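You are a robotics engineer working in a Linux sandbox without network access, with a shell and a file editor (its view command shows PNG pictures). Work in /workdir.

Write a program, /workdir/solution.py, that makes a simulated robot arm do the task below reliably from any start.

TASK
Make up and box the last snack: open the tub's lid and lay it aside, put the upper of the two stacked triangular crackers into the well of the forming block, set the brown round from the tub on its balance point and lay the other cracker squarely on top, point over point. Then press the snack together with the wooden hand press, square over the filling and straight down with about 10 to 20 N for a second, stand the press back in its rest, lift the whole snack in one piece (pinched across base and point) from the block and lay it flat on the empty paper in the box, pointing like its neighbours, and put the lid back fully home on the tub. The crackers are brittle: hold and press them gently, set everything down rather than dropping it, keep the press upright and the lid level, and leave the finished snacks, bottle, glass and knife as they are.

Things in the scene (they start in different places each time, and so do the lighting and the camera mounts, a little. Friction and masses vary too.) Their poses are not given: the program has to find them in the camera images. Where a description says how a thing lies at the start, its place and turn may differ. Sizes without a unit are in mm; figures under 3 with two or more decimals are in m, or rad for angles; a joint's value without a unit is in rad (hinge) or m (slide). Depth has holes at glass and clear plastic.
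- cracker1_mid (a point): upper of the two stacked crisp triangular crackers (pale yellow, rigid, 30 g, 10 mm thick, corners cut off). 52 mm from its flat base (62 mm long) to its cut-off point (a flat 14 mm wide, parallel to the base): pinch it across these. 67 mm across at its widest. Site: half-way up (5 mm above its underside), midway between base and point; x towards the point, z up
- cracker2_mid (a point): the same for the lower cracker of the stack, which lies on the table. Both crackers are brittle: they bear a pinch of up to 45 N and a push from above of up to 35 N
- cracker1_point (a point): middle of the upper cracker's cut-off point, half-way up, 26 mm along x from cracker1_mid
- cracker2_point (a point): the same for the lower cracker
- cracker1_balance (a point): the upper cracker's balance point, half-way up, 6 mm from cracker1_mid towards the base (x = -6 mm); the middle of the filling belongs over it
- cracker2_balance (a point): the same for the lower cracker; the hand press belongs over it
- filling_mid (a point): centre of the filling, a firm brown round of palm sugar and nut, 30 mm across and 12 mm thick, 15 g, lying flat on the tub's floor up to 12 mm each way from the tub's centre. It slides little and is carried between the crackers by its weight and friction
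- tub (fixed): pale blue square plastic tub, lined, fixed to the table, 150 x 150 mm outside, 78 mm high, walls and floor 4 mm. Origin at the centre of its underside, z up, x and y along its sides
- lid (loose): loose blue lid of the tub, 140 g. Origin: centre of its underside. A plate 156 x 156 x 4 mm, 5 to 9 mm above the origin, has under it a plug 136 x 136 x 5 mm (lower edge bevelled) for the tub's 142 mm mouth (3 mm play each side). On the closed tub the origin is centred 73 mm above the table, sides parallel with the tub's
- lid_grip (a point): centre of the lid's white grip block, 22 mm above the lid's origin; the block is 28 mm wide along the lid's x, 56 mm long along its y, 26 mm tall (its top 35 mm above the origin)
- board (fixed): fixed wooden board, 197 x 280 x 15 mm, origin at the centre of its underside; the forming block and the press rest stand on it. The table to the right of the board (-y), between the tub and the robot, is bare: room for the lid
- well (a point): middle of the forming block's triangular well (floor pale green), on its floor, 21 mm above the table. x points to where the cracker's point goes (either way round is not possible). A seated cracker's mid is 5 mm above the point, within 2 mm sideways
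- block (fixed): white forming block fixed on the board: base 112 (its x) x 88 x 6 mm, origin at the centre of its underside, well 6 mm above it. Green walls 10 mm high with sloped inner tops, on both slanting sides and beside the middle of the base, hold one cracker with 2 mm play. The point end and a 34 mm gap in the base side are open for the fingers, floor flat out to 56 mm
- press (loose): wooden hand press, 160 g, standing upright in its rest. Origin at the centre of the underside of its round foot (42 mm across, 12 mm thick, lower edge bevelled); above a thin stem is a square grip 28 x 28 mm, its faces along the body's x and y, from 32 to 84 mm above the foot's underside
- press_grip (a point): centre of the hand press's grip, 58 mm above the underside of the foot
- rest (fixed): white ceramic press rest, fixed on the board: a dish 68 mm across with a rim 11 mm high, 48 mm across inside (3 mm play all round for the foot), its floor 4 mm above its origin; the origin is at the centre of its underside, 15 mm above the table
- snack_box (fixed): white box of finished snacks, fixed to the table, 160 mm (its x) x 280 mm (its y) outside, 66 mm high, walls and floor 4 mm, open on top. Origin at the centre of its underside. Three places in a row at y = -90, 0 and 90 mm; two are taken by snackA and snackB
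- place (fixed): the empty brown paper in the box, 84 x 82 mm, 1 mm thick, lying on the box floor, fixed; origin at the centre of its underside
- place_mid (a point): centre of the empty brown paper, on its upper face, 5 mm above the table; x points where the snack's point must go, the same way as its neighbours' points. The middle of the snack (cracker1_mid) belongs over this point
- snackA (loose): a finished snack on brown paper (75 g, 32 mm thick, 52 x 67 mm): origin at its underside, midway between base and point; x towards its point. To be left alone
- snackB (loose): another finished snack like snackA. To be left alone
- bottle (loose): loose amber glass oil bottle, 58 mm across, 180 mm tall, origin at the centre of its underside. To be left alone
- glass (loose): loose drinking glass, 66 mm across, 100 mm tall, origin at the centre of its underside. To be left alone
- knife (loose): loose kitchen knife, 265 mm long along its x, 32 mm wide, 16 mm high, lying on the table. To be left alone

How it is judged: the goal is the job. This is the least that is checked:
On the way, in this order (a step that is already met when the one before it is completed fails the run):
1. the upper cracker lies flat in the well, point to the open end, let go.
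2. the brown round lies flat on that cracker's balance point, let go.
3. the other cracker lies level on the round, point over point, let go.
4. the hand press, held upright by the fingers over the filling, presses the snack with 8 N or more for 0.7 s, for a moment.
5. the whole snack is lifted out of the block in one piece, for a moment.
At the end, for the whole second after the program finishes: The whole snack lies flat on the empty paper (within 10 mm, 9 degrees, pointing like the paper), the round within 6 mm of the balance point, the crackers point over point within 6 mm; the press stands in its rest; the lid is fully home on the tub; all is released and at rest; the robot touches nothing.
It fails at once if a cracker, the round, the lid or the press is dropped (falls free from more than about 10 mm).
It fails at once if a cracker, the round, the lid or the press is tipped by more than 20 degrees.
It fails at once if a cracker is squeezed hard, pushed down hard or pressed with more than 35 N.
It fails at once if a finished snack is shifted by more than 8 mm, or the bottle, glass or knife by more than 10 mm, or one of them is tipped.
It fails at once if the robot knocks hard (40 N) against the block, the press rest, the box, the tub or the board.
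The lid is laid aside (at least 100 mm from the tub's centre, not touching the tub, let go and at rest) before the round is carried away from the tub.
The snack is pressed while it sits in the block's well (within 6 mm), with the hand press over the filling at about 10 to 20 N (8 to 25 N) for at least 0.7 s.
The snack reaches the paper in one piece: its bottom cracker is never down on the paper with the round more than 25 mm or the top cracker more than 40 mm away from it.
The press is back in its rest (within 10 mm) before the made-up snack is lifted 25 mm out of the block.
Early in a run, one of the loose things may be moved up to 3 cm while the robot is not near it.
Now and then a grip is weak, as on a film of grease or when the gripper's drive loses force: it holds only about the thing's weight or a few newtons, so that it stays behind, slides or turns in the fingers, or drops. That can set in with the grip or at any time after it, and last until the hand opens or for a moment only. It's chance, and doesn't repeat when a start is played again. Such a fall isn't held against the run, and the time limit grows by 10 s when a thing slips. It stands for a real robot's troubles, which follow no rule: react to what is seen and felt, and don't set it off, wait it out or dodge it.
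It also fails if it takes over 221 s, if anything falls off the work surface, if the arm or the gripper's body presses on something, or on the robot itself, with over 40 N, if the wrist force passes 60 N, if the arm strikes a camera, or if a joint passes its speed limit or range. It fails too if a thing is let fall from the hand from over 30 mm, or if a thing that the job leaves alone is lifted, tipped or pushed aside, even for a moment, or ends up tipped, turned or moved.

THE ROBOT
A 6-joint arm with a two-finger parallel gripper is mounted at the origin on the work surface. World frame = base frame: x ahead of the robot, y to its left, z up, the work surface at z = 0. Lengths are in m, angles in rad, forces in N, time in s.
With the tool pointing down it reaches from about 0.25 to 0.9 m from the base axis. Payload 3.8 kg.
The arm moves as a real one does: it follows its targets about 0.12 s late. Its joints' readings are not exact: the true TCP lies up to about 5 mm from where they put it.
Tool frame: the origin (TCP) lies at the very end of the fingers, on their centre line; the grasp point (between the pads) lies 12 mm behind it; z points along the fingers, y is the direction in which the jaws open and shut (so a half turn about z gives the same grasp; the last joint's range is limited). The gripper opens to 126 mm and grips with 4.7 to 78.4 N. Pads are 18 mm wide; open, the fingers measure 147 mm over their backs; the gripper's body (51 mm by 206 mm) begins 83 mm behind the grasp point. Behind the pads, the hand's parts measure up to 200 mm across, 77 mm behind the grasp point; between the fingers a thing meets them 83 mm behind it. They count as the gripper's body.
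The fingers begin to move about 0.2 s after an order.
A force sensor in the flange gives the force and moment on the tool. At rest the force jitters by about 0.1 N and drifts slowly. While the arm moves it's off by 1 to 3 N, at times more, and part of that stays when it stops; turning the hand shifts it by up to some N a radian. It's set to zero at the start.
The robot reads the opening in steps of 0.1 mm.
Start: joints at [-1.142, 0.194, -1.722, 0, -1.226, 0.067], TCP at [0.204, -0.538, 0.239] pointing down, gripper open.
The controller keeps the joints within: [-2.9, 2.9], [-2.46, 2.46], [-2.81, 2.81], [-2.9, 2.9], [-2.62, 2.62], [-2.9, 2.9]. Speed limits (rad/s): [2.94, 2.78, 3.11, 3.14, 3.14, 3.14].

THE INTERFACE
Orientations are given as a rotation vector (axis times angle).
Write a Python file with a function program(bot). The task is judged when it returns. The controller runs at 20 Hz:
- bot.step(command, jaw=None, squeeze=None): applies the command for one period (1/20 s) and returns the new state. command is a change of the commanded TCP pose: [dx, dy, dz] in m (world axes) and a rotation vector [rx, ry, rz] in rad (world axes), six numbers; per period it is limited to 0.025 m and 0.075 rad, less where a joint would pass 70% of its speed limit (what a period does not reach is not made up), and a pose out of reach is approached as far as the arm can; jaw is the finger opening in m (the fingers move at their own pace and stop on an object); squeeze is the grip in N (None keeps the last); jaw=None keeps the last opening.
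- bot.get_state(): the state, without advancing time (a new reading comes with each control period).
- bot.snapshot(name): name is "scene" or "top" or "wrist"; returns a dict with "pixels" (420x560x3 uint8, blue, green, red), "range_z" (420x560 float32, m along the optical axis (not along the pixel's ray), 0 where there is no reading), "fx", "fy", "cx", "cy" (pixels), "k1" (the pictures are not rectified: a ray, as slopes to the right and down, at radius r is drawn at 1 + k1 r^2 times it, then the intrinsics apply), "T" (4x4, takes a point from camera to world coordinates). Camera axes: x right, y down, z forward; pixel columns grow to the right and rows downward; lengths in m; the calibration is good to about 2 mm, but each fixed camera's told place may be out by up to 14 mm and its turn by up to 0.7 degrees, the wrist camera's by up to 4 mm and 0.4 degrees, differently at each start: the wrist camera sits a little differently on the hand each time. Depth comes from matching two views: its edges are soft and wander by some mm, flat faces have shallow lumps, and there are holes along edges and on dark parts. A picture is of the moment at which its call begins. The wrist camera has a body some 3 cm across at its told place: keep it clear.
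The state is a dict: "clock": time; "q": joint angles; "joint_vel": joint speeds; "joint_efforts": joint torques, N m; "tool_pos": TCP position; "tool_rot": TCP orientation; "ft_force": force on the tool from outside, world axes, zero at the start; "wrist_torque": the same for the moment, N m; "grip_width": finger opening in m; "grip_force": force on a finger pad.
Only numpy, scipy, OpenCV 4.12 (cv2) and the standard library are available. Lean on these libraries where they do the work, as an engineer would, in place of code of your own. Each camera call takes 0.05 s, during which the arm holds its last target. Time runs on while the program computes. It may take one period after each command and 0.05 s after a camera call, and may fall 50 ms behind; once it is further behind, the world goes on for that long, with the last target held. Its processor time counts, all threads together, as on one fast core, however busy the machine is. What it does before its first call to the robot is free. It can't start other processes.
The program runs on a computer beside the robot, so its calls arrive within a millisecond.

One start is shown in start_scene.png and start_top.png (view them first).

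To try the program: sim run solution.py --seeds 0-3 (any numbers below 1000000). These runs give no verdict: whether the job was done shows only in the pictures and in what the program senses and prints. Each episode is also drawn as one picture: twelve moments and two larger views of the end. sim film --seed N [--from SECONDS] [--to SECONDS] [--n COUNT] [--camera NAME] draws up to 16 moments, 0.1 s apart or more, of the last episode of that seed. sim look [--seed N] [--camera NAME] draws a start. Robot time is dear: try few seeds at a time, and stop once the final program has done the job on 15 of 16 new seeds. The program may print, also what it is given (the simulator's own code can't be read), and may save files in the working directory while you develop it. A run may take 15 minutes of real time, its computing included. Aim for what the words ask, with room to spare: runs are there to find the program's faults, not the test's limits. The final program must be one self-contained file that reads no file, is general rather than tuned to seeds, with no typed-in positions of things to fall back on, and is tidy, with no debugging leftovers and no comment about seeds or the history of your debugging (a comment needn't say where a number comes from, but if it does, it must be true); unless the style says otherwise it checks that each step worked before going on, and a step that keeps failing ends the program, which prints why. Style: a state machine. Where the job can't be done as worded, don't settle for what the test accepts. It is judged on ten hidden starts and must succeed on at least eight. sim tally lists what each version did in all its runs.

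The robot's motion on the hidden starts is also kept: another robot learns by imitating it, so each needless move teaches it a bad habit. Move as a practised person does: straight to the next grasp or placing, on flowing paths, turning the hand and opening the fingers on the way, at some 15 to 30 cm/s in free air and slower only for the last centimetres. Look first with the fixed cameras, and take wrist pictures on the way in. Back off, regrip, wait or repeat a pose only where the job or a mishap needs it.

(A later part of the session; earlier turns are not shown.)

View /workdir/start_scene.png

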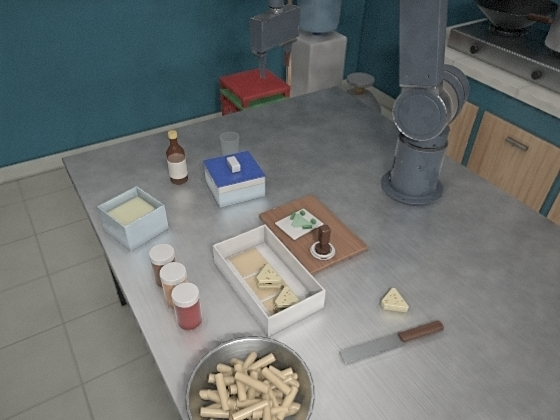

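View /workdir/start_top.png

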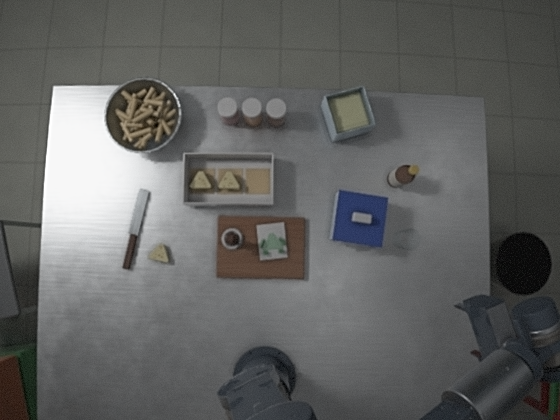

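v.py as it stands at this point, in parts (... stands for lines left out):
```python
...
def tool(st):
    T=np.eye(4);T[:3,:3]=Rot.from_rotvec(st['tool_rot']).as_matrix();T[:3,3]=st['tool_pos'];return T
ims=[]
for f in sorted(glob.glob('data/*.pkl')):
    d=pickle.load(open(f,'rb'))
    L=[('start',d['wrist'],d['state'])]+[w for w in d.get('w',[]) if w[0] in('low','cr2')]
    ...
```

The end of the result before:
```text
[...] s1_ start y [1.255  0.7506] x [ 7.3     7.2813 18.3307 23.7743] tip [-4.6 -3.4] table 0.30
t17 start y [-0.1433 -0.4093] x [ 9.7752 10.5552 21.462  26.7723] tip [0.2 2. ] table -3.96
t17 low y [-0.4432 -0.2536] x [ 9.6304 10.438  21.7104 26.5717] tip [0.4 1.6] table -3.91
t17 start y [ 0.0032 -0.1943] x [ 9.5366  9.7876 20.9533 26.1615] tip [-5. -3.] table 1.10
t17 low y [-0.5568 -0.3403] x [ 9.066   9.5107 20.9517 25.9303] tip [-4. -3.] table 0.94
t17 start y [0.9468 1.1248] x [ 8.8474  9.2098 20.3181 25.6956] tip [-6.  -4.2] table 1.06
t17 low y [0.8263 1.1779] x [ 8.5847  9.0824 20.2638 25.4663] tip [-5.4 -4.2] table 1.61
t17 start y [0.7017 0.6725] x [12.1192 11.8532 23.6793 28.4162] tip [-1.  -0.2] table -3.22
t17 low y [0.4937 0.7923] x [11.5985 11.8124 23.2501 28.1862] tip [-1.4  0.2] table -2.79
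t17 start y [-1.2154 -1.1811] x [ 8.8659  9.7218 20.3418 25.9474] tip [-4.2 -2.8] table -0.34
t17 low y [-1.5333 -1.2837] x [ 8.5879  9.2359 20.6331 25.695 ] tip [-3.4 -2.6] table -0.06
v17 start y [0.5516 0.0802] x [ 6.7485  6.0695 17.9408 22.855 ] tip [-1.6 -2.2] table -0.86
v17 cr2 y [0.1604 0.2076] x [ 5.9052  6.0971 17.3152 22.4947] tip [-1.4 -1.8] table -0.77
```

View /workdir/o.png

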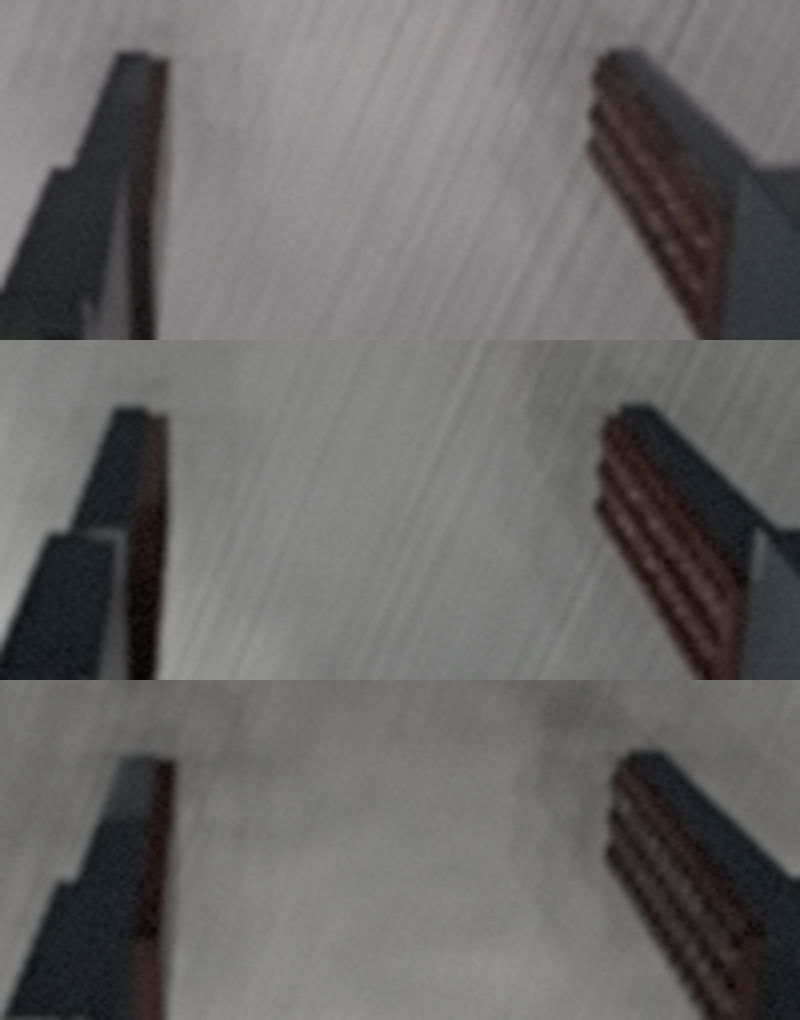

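```bash
cd /workdir; cat > solution.py <<'E'
"""Make up the last snack, press it, box it and close the tub.

The top camera gives a rough plan of the table. Wrist pictures taken on the way in give the
exact pose of each thing to be taken, of the thing in the hand and of the place it goes to.
A state machine (Job) does the steps, checks each, and takes a thing again if it slips.

A pose is (x, y, z, yaw) in metres and radians. A thing's pose is that of its upper face;
the hand's is that of the TCP, with the fingers pointing down.
"""
from dataclasses import dataclass, replace
from typing import Callable

import cv2
import numpy as np
from scipy import ndimage
from scipy.optimize import least_squares
from scipy.spatial.transform import Rotation

MM = 0.001
UP = np.array([0.0, 0.0, 1.0, 0.0])

PERIOD = 0.05
LAG = 0.125                 # the arm follows its targets this late
TRAVEL_SPEED = 0.28
VERTICAL_SPEED = 0.16
TURN_SPEED = 1.1
ACCELERATION = 0.7
LAST_JOINT_RANGE = 2.75     # a little inside the controller's limit
SHOULDER_OFFSET = 0.04      # sideways offset of the arm's plane from the base axis

CLEARANCE = 15 * MM         # kept from everything while the hand moves sideways
NUDGE = 30 * MM             # how far a loose thing may be moved after the survey
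TOUCH_FORCE = 2.0
KNOCK_FORCE = 6.0
PRESS_FORCE = 15.0
PRESS_TIME = 1.1
TRIES = 4

BOARD_TOP, WELL_FLOOR, REST_RIM, PAPER_TOP, TUB_RIM, GLASS_TOP = 0.015, 0.021, 0.026, 0.005, 0.078, 0.1
TUB_FLOOR = 0.004
PLACE_PITCH = 0.09
BALANCE = np.array([-6 * MM, 0.0])


class Mishap(Exception):
    """A step went wrong, and may be tried again."""


class Slip(Mishap):
    """The thing in the hand has slid or fallen."""


# ---------------------------------------------------------------- geometry

def turn(points, angle):
    c, s = np.cos(angle), np.sin(angle)
    return np.asarray(points) @ np.array([[c, s], [-s, c]])


def wrap(angle, period=2 * np.pi):
    return (angle + period / 2) % period - period / 2


def apart(a, b):
    return float(np.hypot(a[0] - b[0], a[1] - b[1]))


def relative(pose, frame):
    return np.r_[turn(pose[:2] - frame[:2], -frame[3]), pose[2] - frame[2], pose[3] - frame[3]]


def compose(frame, offset):
    return np.r_[frame[:2] + turn(offset[:2], frame[3]), frame[2] + offset[2], frame[3] + offset[3]]


class Outline:
    """A convex polygon, given counter-clockwise in mm, that looks the same `symmetry` times a turn."""

    def __init__(self, corners, symmetry):
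        self.corners = np.array(corners, float) * MM
        self.period = 2 * np.pi / symmetry
        sides = np.roll(self.corners, -1, axis=0) - self.corners
        lengths = np.linalg.norm(sides, axis=1)
        self.normals = np.c_[sides[:, 1], -sides[:, 0]] / lengths[:, None]
        self.offsets = (self.normals * self.corners).sum(axis=1)
        moments = cv2.moments(np.array(corners, np.float32))
        self.area = moments["m00"] * MM * MM
        self.centroid = np.array([moments["m10"], moments["m01"]]) / moments["m00"] * MM
        self.radius = np.linalg.norm(self.corners, axis=1).max()
        along = (np.arange(96) + 0.5) / 96 * lengths.sum()
        starts = np.cumsum(lengths) - lengths
        side = np.searchsorted(starts, along, "right") - 1
        self.rim = self.corners[side] + sides[side] * ((along - starts[side]) / lengths[side])[:, None]
        self.rim_normals = self.normals[side]

    def gaps(self, points, xy, yaw):
        """Signed distance of points from the outline laid at xy and yaw."""
        return (turn(points - xy, -yaw) @ self.normals.T - self.offsets).max(axis=1)

    def fit(self, points, xy, yaw, noise):
        """Lay the outline on edge points. Returns xy, yaw and the mean gap in units of noise."""
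        def residuals(p):
            gaps = self.gaps(points, xy + p[:2] * MM, yaw + p[2] * MM / self.radius) - p[3] * MM
            return np.r_[gaps / noise, 0.02 * p[:3], p[3] * MM / noise]

        found = least_squares(residuals, np.zeros(4), loss="soft_l1", ftol=1e-3, max_nfev=15)
        misfit = np.minimum(abs(found.fun[:-4]), 4).mean()
        return xy + found.x[:2] * MM, yaw + found.x[2] * MM / self.radius, misfit


def rectangle(length, width, symmetry):
    return Outline(np.array([(1, -1), (1, 1), (-1, 1), (-1, -1)]) * (length / 2, width / 2), symmetry)


TRIANGLE = Outline([(26, -7), (26, 7), (-21, 33.7), (-26, 31), (-26, -31), (-21, -33.7)], 1)
DISC = Outline([turn((15.1, 0), a) for a in np.arange(24) * np.pi / 12], 24)
GRIP = Outline([turn(c, a) for a in np.arange(4) * np.pi / 2 for c in ((14, -11), (14, 11))], 4)
PLATE = rectangle(156, 156, 4)
BLOCK = rectangle(112, 88, 2)
PAPER = rectangle(84, 82, 2)


# ---------------------------------------------------------------- vision

def is_yellow(view):
    return (view.warmth > 0.07) & (view.redness < 0.09)


def is_brown(view):
    return view.redness > 0.05


def is_blue(view):
    return view.warmth < -0.15


def is_pale(view):
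    return view.redness < 0.06


def is_tan(view):
    return view.warmth > 0.11


class Camera:
    """One camera, with its undistorted rays and what is learnt about its colours and its mount."""

    def __init__(self, bot, name):
        self.bot, self.name = bot, name
        self.rays = None
        self.gains = np.ones(3, np.float32)
        self.mount_error = np.zeros(3)

    def shoot(self):
        shot = self.bot.snapshot(self.name)
        if self.rays is None:
            rows, columns = np.indices(shot["range_z"].shape, np.float32)
            drawn = np.dstack([(columns - shot["cx"]) / shot["fx"], (rows - shot["cy"]) / shot["fy"]])
            drawn_squared = (drawn[..., 0] ** 2 + drawn[..., 1] ** 2).astype(np.float32)
            stretch = np.ones_like(rows)
            for _ in range(5):
                stretch = 1 + np.float32(shot["k1"]) * drawn_squared / stretch ** 2
            self.rays = np.dstack([drawn / stretch[..., None], np.ones_like(rows)]).astype(np.float32)
        return shot

    def balance_white(self, view):
        """Take the steel table for grey."""
        table = view.pixels[::4, ::4][abs(view.height[::4, ::4]) < 8 * MM]
        grey = np.median(table[table.max(axis=1) < 240], axis=0)
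        self.gains = (grey.mean() / grey).astype(np.float32)


@dataclass
class Face:
    pose: np.ndarray
    tilt: float
    misfit: float


class View:
    """A picture as points in the world, with two measures of hue that shadows leave alone."""

    def __init__(self, camera, shot, placement):
        self.shot, self.pixels, self.rays = shot, shot["pixels"], camera.rays
        self.rotation, self.origin = placement[:3, :3], placement[:3, 3]
        self.close_up = camera.name == "wrist"
        self.depth = cv2.medianBlur(shot["range_z"], 5 if self.close_up else 3)
        self.holes = self.depth == 0
        self.local = self.rays * self.depth[..., None]
        self.x, self.y, self.height = cv2.split(cv2.transform(self.local, placement[:3]))
        self.height[self.holes] = -1.0
        blue, green, red = (channel * gain + 1 for channel, gain
                            in zip(cv2.split(cv2.blur(self.pixels, (3, 3))), camera.gains))
        self.warmth = (red - blue) / (red + blue)
        self.redness = (red - green) / (red + green)
        self.hand = np.zeros_like(self.holes)

    def points(self, mask):
        return np.c_[self.x[mask], self.y[mask], self.height[mask]].astype(float)

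    def within(self, centre, radius):
        return (self.x - float(centre[0])) ** 2 + (self.y - float(centre[1])) ** 2 < radius ** 2

    def read(self, image, points):
        """The image's values where the given world points are drawn."""
        local = (points - self.origin) @ self.rotation
        slopes = local[..., :2] / local[..., 2:]
        slopes *= 1 + self.shot["k1"] * (slopes ** 2).sum(axis=-1, keepdims=True)
        at = slopes * (self.shot["fx"], self.shot["fy"]) + (self.shot["cx"], self.shot["cy"])
        return cv2.remap(image, at.astype(np.float32), None, cv2.INTER_LINEAR, borderMode=cv2.BORDER_REPLICATE)

    def on_plane(self, rows, columns, plane):
        """Where the pixels' rays meet the plane z = a x + b y + c."""
        rays = self.rays[rows, columns] @ self.rotation.T
        normal = np.array([-plane[0], -plane[1], 1.0])
        reach = (plane[2] - normal @ self.origin) / (rays @ normal)
        return self.origin[:2] + rays[:, :2] * reach[:, None]

    def blobs(self, mask, least_area, most_area=np.inf):
        """The connected parts of a mask that cover the given area."""
        count, labels, stats, _ = cv2.connectedComponentsWithStats(mask.astype(np.uint8), connectivity=4)
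        for label in 1 + np.flatnonzero(stats[1:count, cv2.CC_STAT_AREA] > 20):
            blob = labels == label
            if least_area < (self.depth[blob] ** 2).sum() / self.shot["fx"] ** 2 < most_area:
                yield blob

    def faces(self, outline, mask, guess=None):
        """All flat faces in the mask that have this outline. With a guess, most of one may be hidden."""
        least = 0.5 if guess is None else 0.2
        found = (self.measure(outline, blob, guess)
                 for blob in self.blobs(mask & ~self.hand, least * outline.area, 4 * outline.area))
        return [face for face in found if face is not None and face.misfit < 1.0]

    def measure(self, outline, blob, guess):
        """Fit a plane to the blob's upper face, and the outline to the part of its edge that is in view."""
        band, noise = (2.5 * MM, 0.8 * MM) if self.close_up else (6 * MM, 2 * MM)
        points = self.points(blob)
        plane = upper_plane(points[::1 + len(points) // 1500], band, self.close_up)
        above = self.height - (self.x * float(plane[0]) + self.y * float(plane[1]) + float(plane[2]))
        face = (blob & (abs(above) < band)).astype(np.uint8)
        covered = (self.hand | (above > 2.5 * band)).astype(np.uint8)
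        covered[[0, -1]] = covered[:, [0, -1]] = 1
        hidden = cv2.dilate(covered, np.ones((11, 11) if self.close_up else (3, 3), np.uint8))
        contours = cv2.findContours(face, cv2.RETR_EXTERNAL, cv2.CHAIN_APPROX_NONE)[0]
        columns, rows = max(contours, key=len)[:, 0].T
        seen = hidden[rows, columns] == 0
        if seen.sum() < 20:
            return None
        edge = self.on_plane(rows[seen], columns[seen], plane)[::1 + seen.sum() // 160]

        if guess is None:
            starts = likely_lays(outline, edge, self.on_plane(*np.nonzero(face), plane).mean(axis=0))
        else:
            starts = [(guess[:2], guess[3])]
        xy, yaw, misfit = min((outline.fit(edge, *start, noise) for start in starts), key=lambda fit: fit[2])
        if self.close_up and outline is not GRIP:
            edge = self.colour_edges(outline, xy, yaw, plane, hidden)
            if len(edge) > 20:
                xy, yaw, _ = outline.fit(edge, xy, yaw, noise / 2)
        return Face(np.r_[xy, plane @ np.r_[xy, 1], yaw], float(np.arctan(np.hypot(*plane[:2]))), misfit)

    def colour_edges(self, outline, xy, yaw, plane, hidden):
        """Sharpen a fit: the innermost clear step in colour across each bit of the outline."""
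        steps = np.arange(-3, 3.1, 0.25) * MM
        lines = xy + turn(outline.rim[:, None] + outline.rim_normals[:, None] * steps[:, None], yaw)
        lines = np.dstack([lines, lines @ plane[:2] + plane[2]])
        colours = self.read(self.pixels, lines).astype(np.float32)
        change = np.linalg.norm(ndimage.gaussian_filter1d(colours, 1.5, axis=1, order=1), axis=2)
        inner = change[:, 1:-1]
        peaks = ((inner >= change[:, :-2]) & (inner >= change[:, 2:])
                 & (inner > np.maximum(2.0, 0.3 * change.max(axis=1, keepdims=True))))
        usable = peaks.any(axis=1) & (self.read(hidden, lines)[:, len(steps) // 2] == 0)
        return lines[np.arange(len(lines)), 1 + peaks.argmax(axis=1), :2][usable]


def upper_plane(points, band, may_tilt):
    """The plane z = a x + b y + c of the upper face among the points."""
    plane = np.array([0.0, 0.0, np.percentile(points[:, 2], 70, method="nearest")])
    design = np.c_[points[:, :2], np.ones(len(points))]
    for share in (1.0, 1.0, 0.7, 0.5, 0.5):
        near = abs(design @ plane - points[:, 2]) < share * band
        if near.sum() < 10:
            break
        if may_tilt:
            plane = np.linalg.lstsq(design[near], points[near, 2], rcond=None)[0]
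        else:
            plane[2] = points[near, 2].mean()
    return plane


def likely_lays(outline, edge, centroid):
    """Where to start fitting an outline. A cracker's three corners differ little, so each is tried."""
    lays = [(centroid - turn(outline.centroid, yaw), yaw) for yaw in np.arange(0, outline.period, 0.12)]
    _, best = min(lays, key=lambda lay: abs(outline.gaps(edge, *lay)).mean())
    yaws = best + np.arange(3) * 2 * np.pi / 3 if outline is TRIANGLE else [best]
    return [(centroid - turn(outline.centroid, yaw), yaw) for yaw in yaws]


def levelled_view(camera):
    """A fixed camera's view, with its told tilt and height corrected so that the table is z = 0."""
    shot = camera.shoot()
    placement = shot["T"].copy()
    local = (camera.rays[::4, ::4] * shot["range_z"][::4, ::4, None]).reshape(-1, 3)
    points = local @ placement[:3, :3].T + placement[:3, 3]
    for band in (0.035, 0.012, 0.006):
        table = points[(abs(points[:, 2]) < band) & (np.hypot(points[:, 0], points[:, 1]) < 0.9)]
        a, b, c = np.linalg.lstsq(np.c_[table[:, :2], np.ones(len(table))], table[:, 2], rcond=None)[0]
        placement[2, 3] -= a * placement[0, 3] + b * placement[1, 3] + c
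        placement[:3, :3] = Rotation.from_rotvec([-b, a, 0]).as_matrix() @ placement[:3, :3]
        points = local @ placement[:3, :3].T + placement[:3, 3]
    camera.balance_white(View(camera, shot, placement))
    return View(camera, shot, placement)


def tool_frame(state):
    frame = np.eye(4)
    frame[:3, :3] = Rotation.from_rotvec(state["tool_rot"]).as_matrix()
    frame[:3, 3] = state["tool_pos"]
    return frame


def calibrate_wrist(camera, state):
    """Find how far the wrist camera is from its told place, from where it sees the open fingers."""
    pad_front, seen_tip = 9 * MM, -1.4 * MM     # in the tool frame, the tip as it shows in the picture
    shot = camera.shoot()
    camera.balance_white(View(camera, shot, shot["T"]))
    view = View(camera, shot, np.linalg.inv(tool_frame(state)) @ shot["T"])
    x, y, z = view.points((view.height > -0.04) & (view.height < -0.012)).T
    half = state["grip_width"] / 2
    inner = (abs(x) < 4 * MM) & (abs(abs(y) - half) < 7 * MM)
    error_y = np.mean([np.median(y[inner & (side * y > 0)]) for side in (-1, 1)])
    front = np.median(x[(abs(abs(y - error_y) - half - 4 * MM) < 2 * MM) & (abs(x - pad_front) < 8 * MM)])
    along = np.arange(-12, 12, 0.2) * MM
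    grey = cv2.cvtColor(view.pixels, cv2.COLOR_BGR2GRAY).astype(np.float32)
    tips = []
    for side in (-1, 1):
        across = error_y + side * (half + np.array([3, 4, 5]) * MM)
        shade = view.read(grey, np.dstack(np.broadcast_arrays(front, across[:, None], along))).mean(axis=0)
        tips.append(along[np.argmax(shade > (shade[:5].mean() + shade[-5:].mean()) / 2)])
    camera.mount_error = np.array([front - pad_front, error_y, np.mean(tips) - seen_tip])
    if not np.linalg.norm(camera.mount_error) < 10 * MM:
        raise Mishap("the fingers do not show where they should in the wrist picture")


def wrist_view(camera, state):
    """A wrist picture, corrected for the mount, with the hand's own parts marked."""
    shot = camera.shoot()
    tool = tool_frame(state)
    mount = np.linalg.inv(tool) @ shot["T"]
    mount[:3, 3] -= camera.mount_error
    view = View(camera, shot, tool @ mount)
    x, y, z = cv2.split(cv2.transform(view.local, mount[:3]))
    beside_jaws = abs(y) - state["grip_width"] / 2
    fingers = (abs(x) < 14 * MM) & (beside_jaws > -0.5 * MM) & (beside_jaws < 14 * MM) & (z < 1 * MM)
    view.hand = ~view.holes & (fingers | ((z < -0.05) & (x < 0.035)))
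    return view


# ---------------------------------------------------------------- the scene

@dataclass(eq=False)
class Thing:
    """A loose thing that the hand takes with its jaws along the thing's x."""
    name: str
    outline: Outline
    colour: Callable
    thickness: float            # from the upper face down to the underside
    radius: float
    width: float                # between the pads
    sink: float                 # how far the fingertips reach below the upper face
    squeeze: float
    grip_period: float          # the turn about z after which the grasp is the same
    knob: float = 0.0           # height of what stands on the upper face
    pose: np.ndarray = None
    astray: bool = False        # it is not where it was last seen


def make_cracker(name):
    return Thing(name, TRIANGLE, is_yellow, 0.010, 0.041, 0.052, 0.0075, 11.0, np.pi)


def the_one(candidates, what):
    if not candidates:
        raise Mishap(f"the {what} is not to be seen")
    return candidates[0]


def best_first(faces):
    return sorted(faces, key=lambda face: face.misfit)


class Layout:
    """What the top camera shows: rough poses, and the points that the hand must keep clear of."""

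    def __init__(self, view):
        self.lid = self.find_lid(view)
        board = self.find_board(view)
        self.press = self.find_press(view, board)
        self.well = self.find_well(view, board)
        self.stack = the_one(best_first(view.faces(
            TRIANGLE, is_yellow(view) & (abs(view.height - 0.02) < 0.008) & ~board)), "stack of crackers").pose
        self.neighbours, self.paper = self.find_paper(view)
        self.obstacles, self.table = self.find_obstacles(view)

    def shift(self, offset):
        for poses in (self.lid, self.press, self.well, self.stack, self.paper, self.neighbours, self.obstacles):
            poses[..., :2] += offset
        self.table += offset

    @staticmethod
    def find_lid(view):
        plate = the_one(best_first(view.faces(PLATE, is_blue(view) & (abs(view.height - 0.082) < 0.012))), "lid")
        grip = view.points(view.within(plate.pose, 0.05) & (view.height > plate.pose[2] + 0.015))
        spread = turn(grip[:, :2], -plate.pose[3]).std(axis=0)
        return plate.pose + (0, 0, 0, np.pi / 2 if spread[0] > spread[1] else 0)

    @staticmethod
    def find_board(view):
        wood = is_brown(view) & (abs(view.height - BOARD_TOP) < 0.007)
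        blob = the_one(list(view.blobs(wood, 0.02, 0.07)), "board")
        hull = cv2.convexHull(cv2.findNonZero(blob.astype(np.uint8)))
        return cv2.fillConvexPoly(np.zeros(blob.shape, np.uint8), hull, 1).astype(bool)

    @staticmethod
    def find_press(view, board):
        top = the_one(list(view.blobs(board & (view.height > 0.085), 2e-4, 2e-3)), "press")
        points = view.points(top)
        angle = cv2.minAreaRect((points[:, :2] / MM).astype(np.float32))[2]
        return np.r_[points[:, :2].mean(axis=0), np.median(points[:, 2]), np.radians(angle)]

    @staticmethod
    def find_well(view, board):
        """The block's base. Its green parts lie mostly towards the cracker's base side."""
        pale = board & (view.redness < np.median(view.redness[board]) / 2) & (view.height < 0.04)
        pose = the_one(best_first(view.faces(BLOCK, pale)), "forming block").pose
        near = view.within(pose, 0.044)
        greenness = np.maximum(-view.redness[near] - 0.02, 0)
        if greenness @ turn(view.points(near)[:, :2] - pose[:2], -pose[3])[:, 0] > 0:
            pose[3] += np.pi
        return np.r_[pose[:2], WELL_FLOOR, pose[3]]

    @staticmethod
    def find_paper(view):
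        """The two finished snacks, and the place in their row that shows bare paper."""
        snacks = best_first(view.faces(TRIANGLE, is_yellow(view) & (abs(view.height - 0.037) < 0.008)))
        pairs = [(a.pose, b.pose) for i, b in enumerate(snacks) for a in snacks[:i]
                 if min(abs(apart(a.pose, b.pose) - n * PLACE_PITCH) for n in (1, 2)) < 0.015]
        a, b = the_one(pairs, "pair of finished snacks")
        row = (b - a)[:2]
        places = [(a + b) / 2] if apart(a, b) > 1.5 * PLACE_PITCH else [2 * a - b, 2 * b - a]
        tan = is_tan(view) & (abs(view.height - PAPER_TOP) < 0.008)
        place = max(places, key=lambda p: (tan & view.within(p, 0.035)).sum())
        yaw = np.arctan2(row[1], row[0]) + np.pi / 2
        if np.cos(3 * (a[3] - yaw)) + np.cos(3 * (b[3] - yaw)) < 0:
            yaw += np.pi
        return np.array([a, b]), np.r_[place[:2], PAPER_TOP, yaw]

    def find_obstacles(self, view):
        """Raised points, without the things to be moved, and the bare table's points, on a 1 cm grid."""
        height = view.height.copy()
        for pose, radius, rest in ((self.lid, 0.115, TUB_RIM), (self.press, 0.04, REST_RIM), (self.stack, 0.05, 0)):
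            cut = view.within(pose, radius) & (height < pose[2] + 0.035)
            height[cut] = np.minimum(height[cut], rest)
        reach = view.within((0, 0), 1.0) & ~view.within((0, 0), 0.2)
        arm = ndimage.binary_dilation(height > 0.2, iterations=6)
        raised = reach & ~arm & ndimage.binary_opening((height > 0.008), np.ones((2, 2)))
        points = np.c_[view.x[raised], view.y[raised], height[raised]]

        glass = ndimage.binary_opening(view.holes, np.ones((4, 4))) & ~arm
        glass = view.on_plane(*np.nonzero(glass), (0, 0, GLASS_TOP / 2))
        loose = thin_out(np.r_[np.c_[glass, np.full(len(glass), GLASS_TOP)], points[points[:, 2] > 0.14]])
        nudged = [loose + np.r_[turn((NUDGE, 0), a), 0] for a in np.arange(8) * np.pi / 4]
        table = thin_out(view.points(reach & (abs(height) < 0.008))[::2])[:, :2]
        return thin_out(np.concatenate([points, loose] + nudged)), table

    def parking_place(self, lid):
        """The nearest bare spot for the lid between the tub and the robot."""
        spots = self.table[(self.table[:, 0] < lid[0] - 0.1) & (np.hypot(*self.table.T) > 0.32)]
        spots = spots[np.argsort(np.hypot(*(spots - lid[:2]).T))][::3]
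        obstacles, table = turn(self.obstacles[:, :2], -lid[3]), turn(self.table, -lid[3])
        half = 0.078 + 2 * CLEARANCE
        for spot in spots:
            centre = turn(spot, -lid[3])
            if (abs(obstacles - centre).max(axis=1).min() > half
                    and (abs(table - centre).max(axis=1) < half).sum() > 0.85 * (2 * half / 0.01) ** 2):
                return np.r_[spot, 0.0, lid[3]]
        raise Mishap("there is no room for the lid")


def thin_out(points):
    """The highest point of each square centimetre."""
    points = points[np.argsort(-points[:, 2])]
    cells = np.round(points[:, :2] / 0.01).astype(int)
    return points[np.unique(cells[:, 0] * 10000 + cells[:, 1], return_index=True)[1]]


def hand_floor(points, hand, opening, load=None):
    """Heights the TCP must keep at this place and yaw: for the fingers and load, and for the body and camera."""
    x, y = turn(points[:, :2] - hand[:2], -hand[3]).T
    height = points[:, 2] + CLEARANCE
    low = height[(abs(x) < 0.012 + CLEARANCE) & (abs(y) < opening / 2 + 0.011 + CLEARANCE)].max(initial=CLEARANCE)
    if load is not None:
        radius, hang = load
        low = max(low, height[np.hypot(x, y) < radius + CLEARANCE].max(initial=CLEARANCE) + hang)
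    body = height[(abs(x) < 0.026 + CLEARANCE) & (abs(y) < 0.103 + CLEARANCE)].max(initial=0) - 0.089
    camera = height[np.hypot(x - 0.078, y) < 0.04 + CLEARANCE].max(initial=0) - 0.16
    return low, max(body, camera)


def in_joint_range(xy, yaw):
    last_joint = np.arctan2(xy[1], xy[0]) + SHOULDER_OFFSET / np.hypot(xy[0], xy[1]) - yaw
    return abs(last_joint) < LAST_JOINT_RANGE


# ---------------------------------------------------------------- motion

@dataclass
class Stroke:
    """A straight move that speeds up and slows down smoothly. Overlapping strokes add up to a flowing path."""
    delta: np.ndarray
    start: float
    ramp: float
    cruise: float               # from the start until it begins to slow down

    @classmethod
    def at_speed(cls, delta, start, speed, acceleration=ACCELERATION):
        length = max(np.linalg.norm(delta[:3]), abs(delta[3]) * speed / TURN_SPEED)
        ramp = max(0.2, min(speed / acceleration, np.sqrt(length / acceleration)))
        return cls(delta, start, ramp, max(ramp, length / speed))

    @property
    def easing(self):
        return self.start + self.cruise

    @property
    def end(self):
        return self.easing + self.ramp

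    def progress(self, time):
        def run_up(t):
            u = np.clip(t / self.ramp, 0, 1)
            return self.ramp * (u ** 3 - u ** 4 / 2) + np.maximum(t - self.ramp, 0)

        return (run_up(time - self.start) - run_up(time - self.easing)) / self.cruise


class Arm:
    """Plays strokes on the robot, and watches the grip while a thing is held."""

    def __init__(self, bot):
        self.bot = bot
        self.state = bot.get_state()
        self.time = 0.0
        self.base = self.measure(near_yaw=self.state["q"][0] - self.state["q"][5])
        self.pose, self.sent = self.base.copy(), self.base.copy()
        self.trim = np.zeros(4)
        self.strokes = []
        self.jaw, self.squeeze, self.next_jaw = self.state["grip_width"], None, None
        self.held_width = None
        self.forces = [0.0]

    def measure(self, near_yaw):
        frame = tool_frame(self.state)
        return np.r_[frame[:3, 3], near_yaw + wrap(np.arctan2(frame[1, 0], frame[0, 0]) - near_yaw)]

    def planned(self, time):
        return self.base + sum((np.multiply.outer(s.progress(time), s.delta) for s in self.strokes),
                               np.zeros(np.shape(time) + (4,)))

    @property
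    def goal(self):
        return self.base + sum(s.delta for s in self.strokes)

    @property
    def arrival(self):
        return max([s.end for s in self.strokes] + [self.time])

    def tick(self, trim=(0, 0, 0, 0)):
        """One control period. Along the axes named in `trim` the arm's standing error is worked off."""
        self.time += PERIOD
        for stroke in [s for s in self.strokes if s.end < self.time - 3 * LAG]:
            self.base = self.base + stroke.delta
            self.strokes = [s for s in self.strokes if s is not stroke]
        if self.next_jaw and self.time >= self.next_jaw[0]:
            self.jaw, self.next_jaw = self.next_jaw[1], None
        step = self.planned(self.time) + self.trim - self.sent
        step /= max(1.0, np.linalg.norm(step[:3]) / 0.024, abs(step[3]) / 0.072)
        self.sent = self.sent + step
        self.state = self.bot.step([*step[:3], 0.0, 0.0, step[3]], jaw=self.jaw, squeeze=self.squeeze)
        self.pose = self.measure(near_yaw=self.pose[3])
        self.forces = self.forces[-8:] + [self.state["ft_force"][2]]

        due, earlier = self.planned(np.array([self.time - LAG, self.time - 2 * LAG]))
        slow = abs(due - earlier) < 0.02 * LAG
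        self.trim = np.clip(self.trim + 0.2 * np.array(trim) * slow * (due - self.pose), -0.006, 0.006)
        if self.held_width is not None and abs(self.state["grip_width"] - self.held_width) > 3 * MM:
            raise Slip("it has come out of the grip")

    def run_until(self, time, trim=(0, 0, 0, 0)):
        while self.time < time - 1e-6:
            self.tick(trim)

    def look(self, camera):
        """A wrist picture and the hand's pose when it was taken."""
        self.state = self.bot.get_state()
        self.pose = self.measure(near_yaw=self.pose[3])
        return wrist_view(camera, self.state), self.pose

    def push_up(self):
        """Upward force on the hand beyond what it felt a moment ago."""
        return self.forces[-1] - np.median(self.forces[:-2] or self.forces)

    def move_z(self, z, speed, acceleration=ACCELERATION):
        """Go on to height z, taking over from the vertical move before it as that slows down."""
        start = max([s.easing for s in self.strokes if s.delta[2]] + [self.time])
        stroke = Stroke.at_speed(UP * (z - self.goal[2]), start, speed, acceleration)
        self.strokes.append(stroke)
        return stroke

    def travel(self, goal, floor):
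        """Rise, cross and come down to the goal, overlapping the three as far as the floor allows.

        `floor` holds the lowest safe heights at even steps along the way.
        """
        start = self.goal
        distance = apart(start, goal)
        top = max(start[2], goal[2], floor.max() + min(0.015, 0.1 * distance))
        rise = self.move_z(top, VERTICAL_SPEED) if top > start[2] + 1e-4 else None
        across = Stroke.at_speed((goal - start) * (1, 1, 0, 1), self.time, TRAVEL_SPEED)
        down = Stroke.at_speed(UP * (goal[2] - self.goal[2]), rise.easing if rise else self.time, VERTICAL_SPEED)
        length = distance + 0.05 * abs(across.delta[3])

        def too_low(descent):
            times = np.arange(across.start, across.end, PERIOD)
            share = across.progress(times)
            z = self.planned(times)[:, 2] + descent * down.progress(times)
            moving = np.minimum(share, 1 - share) * length > 1.5 * MM
            return (moving & (z < np.interp(share, np.linspace(0, 1, len(floor)), floor) - 1e-4)).any()

        while too_low(0.0) and across.start < self.arrival:
            across.start += PERIOD
        down.start = max(down.start, across.easing - down.cruise)
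        while too_low(down.delta[2]) and down.start < across.end:
            down.start += PERIOD
        self.strokes += [across, down]
        return across

    def shift(self, goal):
        """A small sideways correction, blended into the move under way."""
        stroke = Stroke.at_speed((goal - self.goal) * (1, 1, 0, 1), self.time, TRAVEL_SPEED / 2, ACCELERATION / 2)
        self.strokes.append(stroke)
        return stroke

    def brake(self):
        """Give up the planned path and slow down smoothly."""
        here, before = self.planned(np.array([self.time, self.time - PERIOD]))
        ramp = 0.25
        stroke = Stroke((here - before) / PERIOD * ramp, self.time - ramp, ramp, ramp)
        self.strokes, self.base, self.next_jaw = [stroke], here - stroke.delta / 2, None

    def hold_here(self):
        """Stop at once at the present height, taking back what the arm still lags behind."""
        self.base = np.r_[self.planned(self.time)[:2], self.pose[2], self.planned(self.time)[3]]
        self.strokes = []


# ---------------------------------------------------------------- the job

class Job:
    """The state machine. Each state is a method that returns the next state or raises a Mishap."""

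    def __init__(self, bot):
        self.arm = Arm(bot)
        self.top, self.scene, self.wrist = (Camera(bot, name) for name in ("top", "scene", "wrist"))
        self.lid = Thing("lid", PLATE, is_blue, 0.009, 0.11, 0.028, -0.004, 30.0, np.pi, knob=0.026)
        self.bottom, self.cover = make_cracker("upper cracker"), make_cracker("other cracker")
        self.round = Thing("round", DISC, is_brown, 0.012, 0.015, 0.030, 0.0095, 10.0, np.pi / 12)
        self.press = Thing("press", GRIP, is_brown, 0.084, 0.021, 0.028, 0.037, 45.0, np.pi / 2)
        self.snack = replace(make_cracker("snack"), thickness=0.032, sink=0.0295, squeeze=16.0)
        self.layout = self.tub = self.parking = self.well = self.rest = self.paper = None
        self.held = self.hold = None    # the thing in the hand, and its pose relative to the hand
        self.pressed = False

    def run(self):
        take_again = {
            self.park_lid: self.take_lid, self.seat_bottom: self.take_bottom, self.set_round: self.take_round,
            self.lay_cover: self.take_cover, self.press_snack: self.take_press, self.stand_press: self.take_press,
            self.box_snack: self.take_snack, self.close_tub: self.fetch_lid}
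        failures = {}
        state = self.survey
        while state is not None:
            try:
                state = state()
            except Mishap as mishap:
                print(f"{self.arm.state['clock']:.1f} s, {state.__name__}: {mishap}")
                failures[state] = failures.get(state, 0) + 1
                self.recover(mishap)
                if failures[state] >= TRIES:
                    print(f"Stopped: {state.__name__} failed {TRIES} times, last because {mishap}.")
                    self.arm.run_until(self.arm.arrival)
                    return
                if self.held is None:
                    state = take_again.get(state, state)
        print(f"Done after {self.arm.state['clock']:.1f} s.")

    def recover(self, mishap):
        """Stop. If the thing has left the hand, note where that happened and open the fingers."""
        self.arm.brake()
        if isinstance(mishap, Slip) and self.held is not None:
            thing = self.held
            thing.pose, thing.astray = compose(self.arm.pose, self.hold), True
            self.let_go(thing)

    # ------------------------------------------------------------ states

    def survey(self):
        self.layout = layout = Layout(levelled_view(self.top))
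        calibrate_wrist(self.wrist, self.arm.bot.get_state())
        self.lid.pose, self.press.pose, self.bottom.pose = layout.lid, layout.press, layout.stack
        self.well, self.paper = layout.well, layout.paper
        self.parking = layout.parking_place(layout.lid)
        return self.take_lid

    def take_lid(self):
        def note_tub():
            if self.tub is None:
                self.tub = self.lid.pose - UP * self.lid.thickness
                camera_error = (self.tub - self.layout.lid)[:2]
                self.layout.shift(camera_error)
                self.parking[:2] += camera_error

        self.take(self.lid, self.parking, on_sight=note_tub)
        return self.park_lid

    def park_lid(self):
        self.put(self.parking, lambda view: self.parking, slow_from=4 * MM, sighted=False)
        self.check_placed(self.lid, self.parking, 20 * MM, height_error=8 * MM)
        return self.take_bottom

    def take_bottom(self):
        def note_lower_cracker():
            if self.cover.pose is None:
                self.cover.pose = self.bottom.pose - UP * self.bottom.thickness

        self.take(self.bottom, self.well, on_sight=note_lower_cracker)
        return self.seat_bottom

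    def seat_bottom(self):
        def aim(view):
            self.well = self.sight(view, BLOCK, is_pale, self.well, "forming block")
            return self.well

        self.put(self.well, aim, slow_from=12 * MM)
        self.check_placed(self.bottom, self.well, 3 * MM, yaw_error=0.1)
        return self.take_round

    def take_round(self):
        if self.round.pose is None:
            floor = self.tub[2] - (TUB_RIM - 5 * MM) + TUB_FLOOR
            self.round.pose = np.r_[self.tub[:2], floor + self.round.thickness, 0.0]
        self.take(self.round, self.well)
        return self.set_round

    def set_round(self):
        def balance_point():
            return compose(self.bottom.pose, np.r_[BALANCE, 0, 0])

        def aim(view):
            self.bottom.pose = self.sight(view, TRIANGLE, is_yellow, self.bottom.pose, "cracker in the well")
            return balance_point()

        self.put(balance_point(), aim, slow_from=3 * MM)
        self.check_placed(self.round, balance_point(), 3 * MM)
        return self.take_cover

    def take_cover(self):
        self.take(self.cover, self.well)
        return self.lay_cover

    def lay_cover(self):
        def seat():
            return self.bottom.pose + UP * self.round.thickness

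        def aim(view):
            self.bottom.pose = self.sight(view, TRIANGLE, is_yellow, self.bottom.pose, "cracker in the well")
            return seat()

        self.put(seat(), aim, slow_from=3 * MM)
        self.check_placed(self.cover, seat(), 3 * MM, yaw_error=0.08)
        self.snack.pose, self.bottom.pose, self.round.pose, self.cover.pose = self.cover.pose, None, None, None
        return self.take_press

    def take_press(self):
        def note_rest():
            if self.rest is None:
                self.rest = self.press.pose - UP * self.press.thickness

        self.take(self.press, self.well, on_sight=note_rest)
        return self.stand_press if self.pressed else self.press_snack

    def press_snack(self):
        def over_filling():
            return compose(self.snack.pose, np.r_[BALANCE, 0, 0])

        def aim(view):
            self.snack.pose = self.sight(view, TRIANGLE, is_yellow, self.snack.pose, "snack")
            return over_filling()

        free_force = self.lower(over_filling(), aim, slow_from=3 * MM)
        self.bear_down(free_force)
        self.pressed = True
        self.lift()
        return self.stand_press

    def stand_press(self):
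        self.put(self.rest, lambda view: self.rest, slow_from=9 * MM)
        self.check_placed(self.press, self.rest, 5 * MM)
        return self.take_snack

    def take_snack(self):
        self.take(self.snack, self.paper)
        return self.box_snack

    def box_snack(self):
        def aim(view):
            self.paper = self.sight(view, PAPER, is_tan, self.paper, "empty paper")
            return self.paper

        self.put(self.paper, aim, slow_from=3 * MM)
        self.check_placed(self.snack, self.paper, 6 * MM, yaw_error=0.1)
        return self.fetch_lid

    def fetch_lid(self):
        self.take(self.lid, self.tub)
        return self.close_tub

    def close_tub(self):
        self.put(self.tub, lambda view: self.tub, slow_from=7 * MM)
        self.check_placed(self.lid, self.tub, 5 * MM, height_error=2 * MM, tilt=0.025)
        return self.withdraw

    def withdraw(self):
        self.arm.run_until(self.arm.move_z(self.arm.goal[2] + 0.07, VERTICAL_SPEED).end + LAG)

    # ------------------------------------------------------------ seeing

    def sight(self, view, outline, colour, guess, name):
        """The exact pose of a face that is known to lie near the guess, and may be partly hidden."""
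        mask = colour(view) & (abs(view.height - guess[2]) < 7 * MM) & view.within(guess, outline.radius + 12 * MM)
        faces = [f for f in view.faces(outline, mask, guess) if apart(f.pose, guess) < 20 * MM]
        return the_one(best_first(faces), name).pose

    def find(self, view, thing, expected, reach, heights):
        """The face of a loose thing nearest to where it is expected, or None."""
        mask = (thing.colour(view) & (view.height > heights[0]) & (view.height < heights[1])
                & view.within(expected, thing.outline.radius + reach))
        faces = view.faces(thing.outline, mask, expected) if reach < 15 * MM else []
        faces = faces or view.faces(thing.outline, mask)
        if not faces:
            return None
        face = min(faces, key=lambda f: apart(f.pose, expected))
        face.pose[3] = expected[3] + wrap(face.pose[3] - expected[3], thing.outline.period)
        if thing is self.round:
            face.pose[3] = expected[3]
        return face

    def find_held(self, view, hand):
        """Measure how the thing sits in the hand. Returns how far it has slid down."""
        expected = compose(hand, self.hold)
        lowest = expected[2] - max(self.held.sink + self.held.knob, 10 * MM)
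        face = self.find(view, self.held, expected, 10 * MM, (lowest, expected[2] + 10 * MM))
        if face is None:
            raise Slip(f"the {self.held.name} is not to be seen in the hand")
        self.hold = relative(face.pose, hand)
        return self.hold[2] + UP[2] * -self.held.sink

    def check_placed(self, thing, seat, distance, yaw_error=np.inf, height_error=3 * MM, tilt=0.07):
        """Look between the opened fingers: does the thing lie level on its seat?"""
        view, _ = self.arm.look(self.wrist)
        face = self.find(view, thing, thing.pose, 10 * MM, thing.pose[2] + np.array([-12, 10]) * MM)
        if face is None:
            thing.astray = True
            raise Mishap(f"the {thing.name} is not where it was set down")
        thing.pose = face.pose
        off, high = apart(face.pose, seat), face.pose[2] - thing.thickness - seat[2]
        turned = abs(wrap(face.pose[3] - seat[3], thing.outline.period))
        if off > distance or abs(high) > height_error or turned > yaw_error or face.tilt > tilt:
            raise Mishap(f"the {thing.name} lies {off / MM:.1f} mm off, {high / MM:.1f} mm high, "
                         f"turned {np.degrees(turned):.0f} and tilted {np.degrees(face.tilt):.0f} degrees")

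    # ------------------------------------------------------------ moving

    def obstacles(self):
        """The surveyed points, and the loose things where they now lie."""
        parts = [self.layout.obstacles]
        for thing in (self.lid, self.bottom, self.round, self.cover, self.press, self.snack):
            if thing is not self.held and thing.pose is not None and not thing.astray:
                face = np.concatenate([thing.outline.rim[::3] * scale for scale in (1.0, 0.6, 0.2)])
                height = thing.pose[2] + thing.knob * (np.hypot(*face.T) < 0.035)
                parts.append(np.c_[thing.pose[:2] + turn(face, thing.pose[3]), height])
        return np.concatenate(parts)

    def travel(self, goal, opening):
        """Set off for a point over the goal, at its height or as much higher as is safe."""
        start, points = self.arm.goal, self.obstacles()
        load = None if self.held is None else (self.held.radius, self.held.thickness - self.hold[2])
        shares = np.linspace(0, 1, 3 + int(max(apart(start, goal) / 0.02, abs(goal[3] - start[3]) / 0.15)))
        floor = np.array([max(hand_floor(points, start + (goal - start) * s, opening, load)) for s in shares])
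        floor = ndimage.maximum_filter1d(floor, 3)
        hover = np.r_[goal[:2], max(goal[2], floor[-1]), goal[3]]
        funnel = hover[2] + np.minimum(0.5 * (1 - shares) * apart(start, goal), 0.02)
        across = self.arm.travel(hover, np.maximum(floor, np.where(shares > 0.5, funnel, 0)))
        if self.held is None:
            self.arm.next_jaw = (across.start, opening)

    def home_in(self, goal, aim, gap, opening):
        """Come in over the goal, `gap` above it, correcting it from wrist pictures on the way."""
        arm = self.arm
        self.travel(goal + UP * gap, opening)
        for _ in range(5):
            while True:
                rest = arm.goal - arm.pose
                near = np.hypot(*rest[:2]) < 0.02 and abs(rest[2]) < 0.04 and abs(rest[3]) < 0.15
                if near or arm.time > arm.arrival + 2 * LAG - PERIOD or not arm.strokes:
                    break
                arm.tick()
            view, hand = arm.look(self.wrist)
            goal = aim(view, hand)
            error = apart(goal, arm.goal) + 0.04 * abs(goal[3] - arm.goal[3])
            if error < 8 * MM and goal[2] < arm.goal[2]:
                arm.run_until(arm.shift(goal).easing if error > 3 * MM else arm.time)
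                return goal, view
            self.travel(goal + UP * gap, opening)
            arm.run_until(arm.arrival - 0.2)
        raise Mishap("the pictures do not agree on where to go")

    def grasp_yaw(self, thing, destination):
        """The hand's yaw for taking a thing: in the last joint's range, the body clear, and the least turning."""
        first = wrap(thing.pose[3] + np.pi / 2, thing.grip_period)
        if thing is self.round:
            first = wrap(self.arm.goal[3], thing.grip_period)
        count = int(2 * np.pi / thing.grip_period)
        points, options = self.obstacles(), []
        for yaw in first + thing.grip_period * np.arange(-count, count + 1):
            if in_joint_range(thing.pose, yaw):
                onward = self.placing_yaw(thing, thing.pose[3] - yaw, yaw, destination)
                body_floor = hand_floor(points, np.r_[thing.pose[:3], yaw], 0.0)[1]
                crowding = max(0.0, body_floor - (thing.pose[2] - thing.sink))
                options.append((abs(yaw - self.arm.goal[3]) + abs(onward - yaw) + 200 * crowding, yaw))
        return min(options)[1]

    def placing_yaw(self, thing, held_yaw, hand_yaw, seat):
        """The hand's yaw for setting a thing on a seat, nearest to the yaw it has."""
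        if thing in (self.round, self.press):
            yaws = hand_yaw + np.arange(-12, 13) * np.pi / 12
        else:
            period = np.pi if thing is self.lid else 2 * np.pi
            yaws = wrap(seat[3] - held_yaw, period) + period * np.arange(-2, 3)
        return min(yaws, key=lambda yaw: abs(yaw - hand_yaw) + 100 * (not in_joint_range(seat, yaw)))

    # ------------------------------------------------------------ taking

    def take(self, thing, destination, on_sight=None):
        """Go to a thing, close on it and begin to lift it."""
        arm = self.arm
        if thing.astray:
            self.search(thing)
        opening = thing.width + 0.022

        def grasp():
            return np.r_[thing.pose[:2], thing.pose[2] - thing.sink, self.grasp_yaw(thing, destination)]

        def aim(view, _):
            face = self.find(view, thing, thing.pose, NUDGE + 0.02, thing.pose[2] + np.array([-8, 10]) * MM)
            if face is None:
                thing.astray = True
                raise Mishap(f"the {thing.name} is not where it was")
            thing.pose = face.pose
            return grasp()

        goal, view = self.home_in(grasp(), aim, thing.sink + thing.knob + 0.02, opening)
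        if on_sight:
            on_sight()
        self.check_finger_room(view, thing, goal, opening)
        if arm.goal[2] > goal[2] + 0.05:
            arm.move_z(goal[2] + 0.025, VERTICAL_SPEED)
        descent = arm.move_z(goal[2], 0.07, ACCELERATION / 3)
        while arm.time < descent.end:
            arm.tick(trim=(1, 1, 0, 1))
            if arm.push_up() > KNOCK_FORCE:
                arm.hold_here()
                arm.move_z(arm.pose[2] + 0.01, VERTICAL_SPEED)
                arm.run_until(arm.arrival)
                raise Mishap(f"a finger met something beside the {thing.name}")
        self.close_on(thing)
        self.lift()

    def check_finger_room(self, view, thing, goal, opening):
        points = view.points(view.within(goal, opening) & ~view.hand & (view.height < self.arm.pose[2] - 8 * MM))
        x, y = abs(turn(points[:, :2] - goal[:2], -goal[3])).T
        under = (x < 10 * MM) & (y > opening / 2 - 2 * MM) & (y < opening / 2 + 9 * MM)
        if (points[under, 2] > goal[2] + 1 * MM).sum() > 40:
            raise Mishap(f"there is no room for the fingers beside the {thing.name}")

    def close_on(self, thing):
        arm = self.arm
        arm.jaw, arm.squeeze, arm.next_jaw = thing.width - 0.012, thing.squeeze, None
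        arm.run_until(arm.time + 0.25, trim=(1, 1, 1, 1))
        deadline, steady = arm.time + 1.0, 0
        while steady < 2 and arm.time < deadline:
            before = arm.state["grip_width"]
            arm.tick()
            closed = abs(arm.state["grip_width"] - before) < 0.3 * MM and before < thing.width + 0.012
            steady = steady + 1 if closed else 0
        width = arm.state["grip_width"]
        if abs(width - thing.width) > 3 * MM:
            self.let_go(thing)
            raise Mishap(f"the fingers closed to {width / MM:.1f} mm on the {thing.name}")
        self.held, self.hold, arm.held_width = thing, relative(thing.pose, arm.pose), width
        self.hold[1] = 0.0

    def lift(self):
        """Start upwards, and see on the way that the thing comes along. If it slides, set it back."""
        arm, thing = self.arm, self.held
        start, hold = arm.goal, self.hold
        rise = arm.move_z(start[2] + 0.03, VERTICAL_SPEED * 0.6)
        try:
            arm.run_until(rise.easing)
            self.find_held(*arm.look(self.wrist))
            if self.hold[2] < hold[2] - 3 * MM:
                raise Slip(f"the {thing.name} slides in the fingers")
        except Slip as slip:
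            arm.held_width = None
            arm.brake()
            still_held = abs(arm.state["grip_width"] - thing.width) < 3 * MM
            if still_held:
                self.touch_down(start[2] + hold[2] - self.hold[2], slow_from=3 * MM)
            thing.pose = compose(start, hold)
            self.let_go(thing)
            raise Mishap(str(slip)) from slip

    def search(self, thing):
        """Look from higher up for a thing that has fallen or been moved."""
        arm = self.arm
        self.travel(np.r_[thing.pose[:2], max(0.15, thing.thickness + 0.1), arm.goal[3]], thing.width + 0.05)
        arm.run_until(arm.arrival)
        view, _ = arm.look(self.wrist)
        others = [t.pose for t in (self.bottom, self.cover) if t is not thing and t.pose is not None]
        faces = []
        for z in np.arange(0.01, 0.145, 0.008):
            mask = thing.colour(view) & (abs(view.height - z) < 8 * MM) & view.within(thing.pose, 0.25)
            faces += [face for face in view.faces(thing.outline, mask)
                      if face.pose[2] > thing.thickness - 6 * MM
                      and not any(np.linalg.norm((face.pose - other)[:3]) < 7 * MM for other in others)
                      and not any(np.linalg.norm((face.pose - other)[:3]) < 15 * MM for other in self.layout.neighbours)]
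        face = the_one(sorted(faces, key=lambda f: apart(f.pose, thing.pose)), thing.name)
        face.pose[3] = thing.pose[3] + wrap(face.pose[3] - thing.pose[3], thing.outline.period)
        thing.pose, thing.astray = face.pose, False

    # ------------------------------------------------------------ setting down

    def put(self, seat, aim, slow_from, sighted=True):
        """Carry the held thing to its seat, set it down and let go."""
        thing = self.held
        self.lower(seat, aim, slow_from, sighted)
        thing.pose = compose(self.arm.pose, self.hold)
        self.let_go(thing)

    def lower(self, seat, aim, slow_from, sighted=True):
        """Bring the held thing's underside down on the seat. Returns the force felt just before it touched."""
        arm, thing = self.arm, self.held

        def hand_for(seat):
            yaw = self.placing_yaw(thing, self.hold[3], arm.goal[3], seat)
            return np.r_[seat[:2] - turn(self.hold[:2], yaw), seat[2] + thing.thickness - self.hold[2], yaw]

        def aim_hand(view, hand):
            self.find_held(view, hand)
            return hand_for(aim(view))

        goal, _ = self.home_in(hand_for(seat), aim_hand, slow_from + 0.025, thing.width)
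        free_force = self.touch_down(goal[2], slow_from)
        high = arm.pose[2] - goal[2]
        if high > (3 if sighted else 7) * MM:
            arm.run_until(arm.move_z(goal[2] + slow_from + 0.025, VERTICAL_SPEED).end)
            raise Mishap(f"the {thing.name} touched {high / MM:.0f} mm above its seat")
        return free_force

    def touch_down(self, z, slow_from):
        """Go down, ever slower, until the load touches, which is expected with the hand at z."""
        arm = self.arm
        if arm.goal[2] > z + slow_from + 0.05:
            arm.move_z(z + slow_from + 0.025, VERTICAL_SPEED)
        if arm.goal[2] > z + slow_from:
            arm.move_z(z + slow_from, 0.07, ACCELERATION / 3)
        if arm.goal[2] > z + 4 * MM:
            arm.move_z(z + 2 * MM, 0.018)
        creep = arm.move_z(z - 5 * MM, 0.007)
        while arm.time < creep.end:
            arm.tick(trim=(1, 1, 0, 1) if arm.pose[2] > z + 2 * MM else (0, 0, 0, 0))
            if arm.push_up() > (TOUCH_FORCE if arm.pose[2] < z + 3 * MM else KNOCK_FORCE):
                break
        arm.hold_here()
        return arm.forces[-1] - arm.push_up()

    def bear_down(self, free_force):
        """Hold the pressing force. The press sliding in the fingers shows as the hand sinking."""
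        arm = self.arm
        start, held_for, deadline = arm.pose[2], 0.0, arm.time + 5.0
        while held_for < PRESS_TIME:
            force = arm.forces[-1] - free_force
            arm.base = arm.base - UP * np.clip(0.012 * (PRESS_FORCE - force), -0.4, 0.2) * MM
            arm.tick()
            held_for = held_for + PERIOD if 10 < arm.forces[-1] - free_force < 20 else 0.0
            if arm.pose[2] < start - 3 * MM or arm.time > deadline:
                self.press.pose = np.r_[compose(arm.pose, self.hold)[:2], self.snack.pose[2] + self.press.thickness,
                                        arm.pose[3] + self.hold[3]]
                self.let_go(self.press)
                raise Mishap("the press slides in the fingers")

    def let_go(self, thing):
        arm = self.arm
        self.held = arm.held_width = arm.next_jaw = None
        arm.jaw = thing.width + 0.016
        deadline = arm.time + 1.0
        while arm.state["grip_width"] < arm.jaw - 6 * MM and arm.time < deadline:
            arm.tick()


def program(bot):
    cv2.setNumThreads(1)
    Job(bot).run()
E
cat > off.py <<'E'
from u import *
import solution as S, time
class B:
    def __init__(s,d): s.d=d
    def snapshot(s,n): return s.d[n]
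ims=[]
for f in sorted(glob.glob('data/*.pkl')):
    d=pickle.load(open(f,'rb')); b=B(d)
    t=time.time()
    try:
        v=S.levelled_view(S.Camera(b,'top')); L=S.Layout(v); t1=time.time(); pk=L.parking_place(L.lid)
    except Exception as e:
        import traceback; print(f,traceback.format_exc()[-400:]); continue
    t2=time.time();w=S.Camera(b,'wrist'); S.calibrate_wrist(w,d['state'])
    print(f,'%.2f %.2f %.2f'%(t1-t,t2-t1,time.time()-t2),w.mount_error*1e3,len(L.obstacles))
    for k in ('lid','press','well','stack','paper'): p=getattr(L,k);print('   ',k,p[:3],round(np.degrees(S.wrap(p[3]))))
    im=np.zeros((450,640,3),'u1'); px=lambda p:(int(320-p[1]*450),int(440-p[0]*450))
    for p in L.table: cv2.circle(im,px(p),1,(60,60,60),-1)
    for p,c in zip(L.obstacles,hcol(L.obstacles[:,2:3],0,.2)[:,0]): cv2.circle(im,px(p),2,c.tolist(),-1)
    for p,o in ((L.lid,S.PLATE),(pk,S.PLATE),(L.well,S.BLOCK),(L.well,S.TRIANGLE),(L.stack,S.TRIANGLE),(L.paper,S.TRIANGLE),(L.press,S.GRIP)):
        cv2.polylines(im,[np.array([px(q) for q in p[:2]+S.turn(o.corners,p[3])])],True,(255,255,255))
    ims.append(im)
while len(ims)%3: ims.append(ims[0]*0)
cv2.imwrite('o.png',np.vstack([np.hstack(ims[i:i+3]) for i in range(0,len(ims),3)]))
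E
python3 off.py
```

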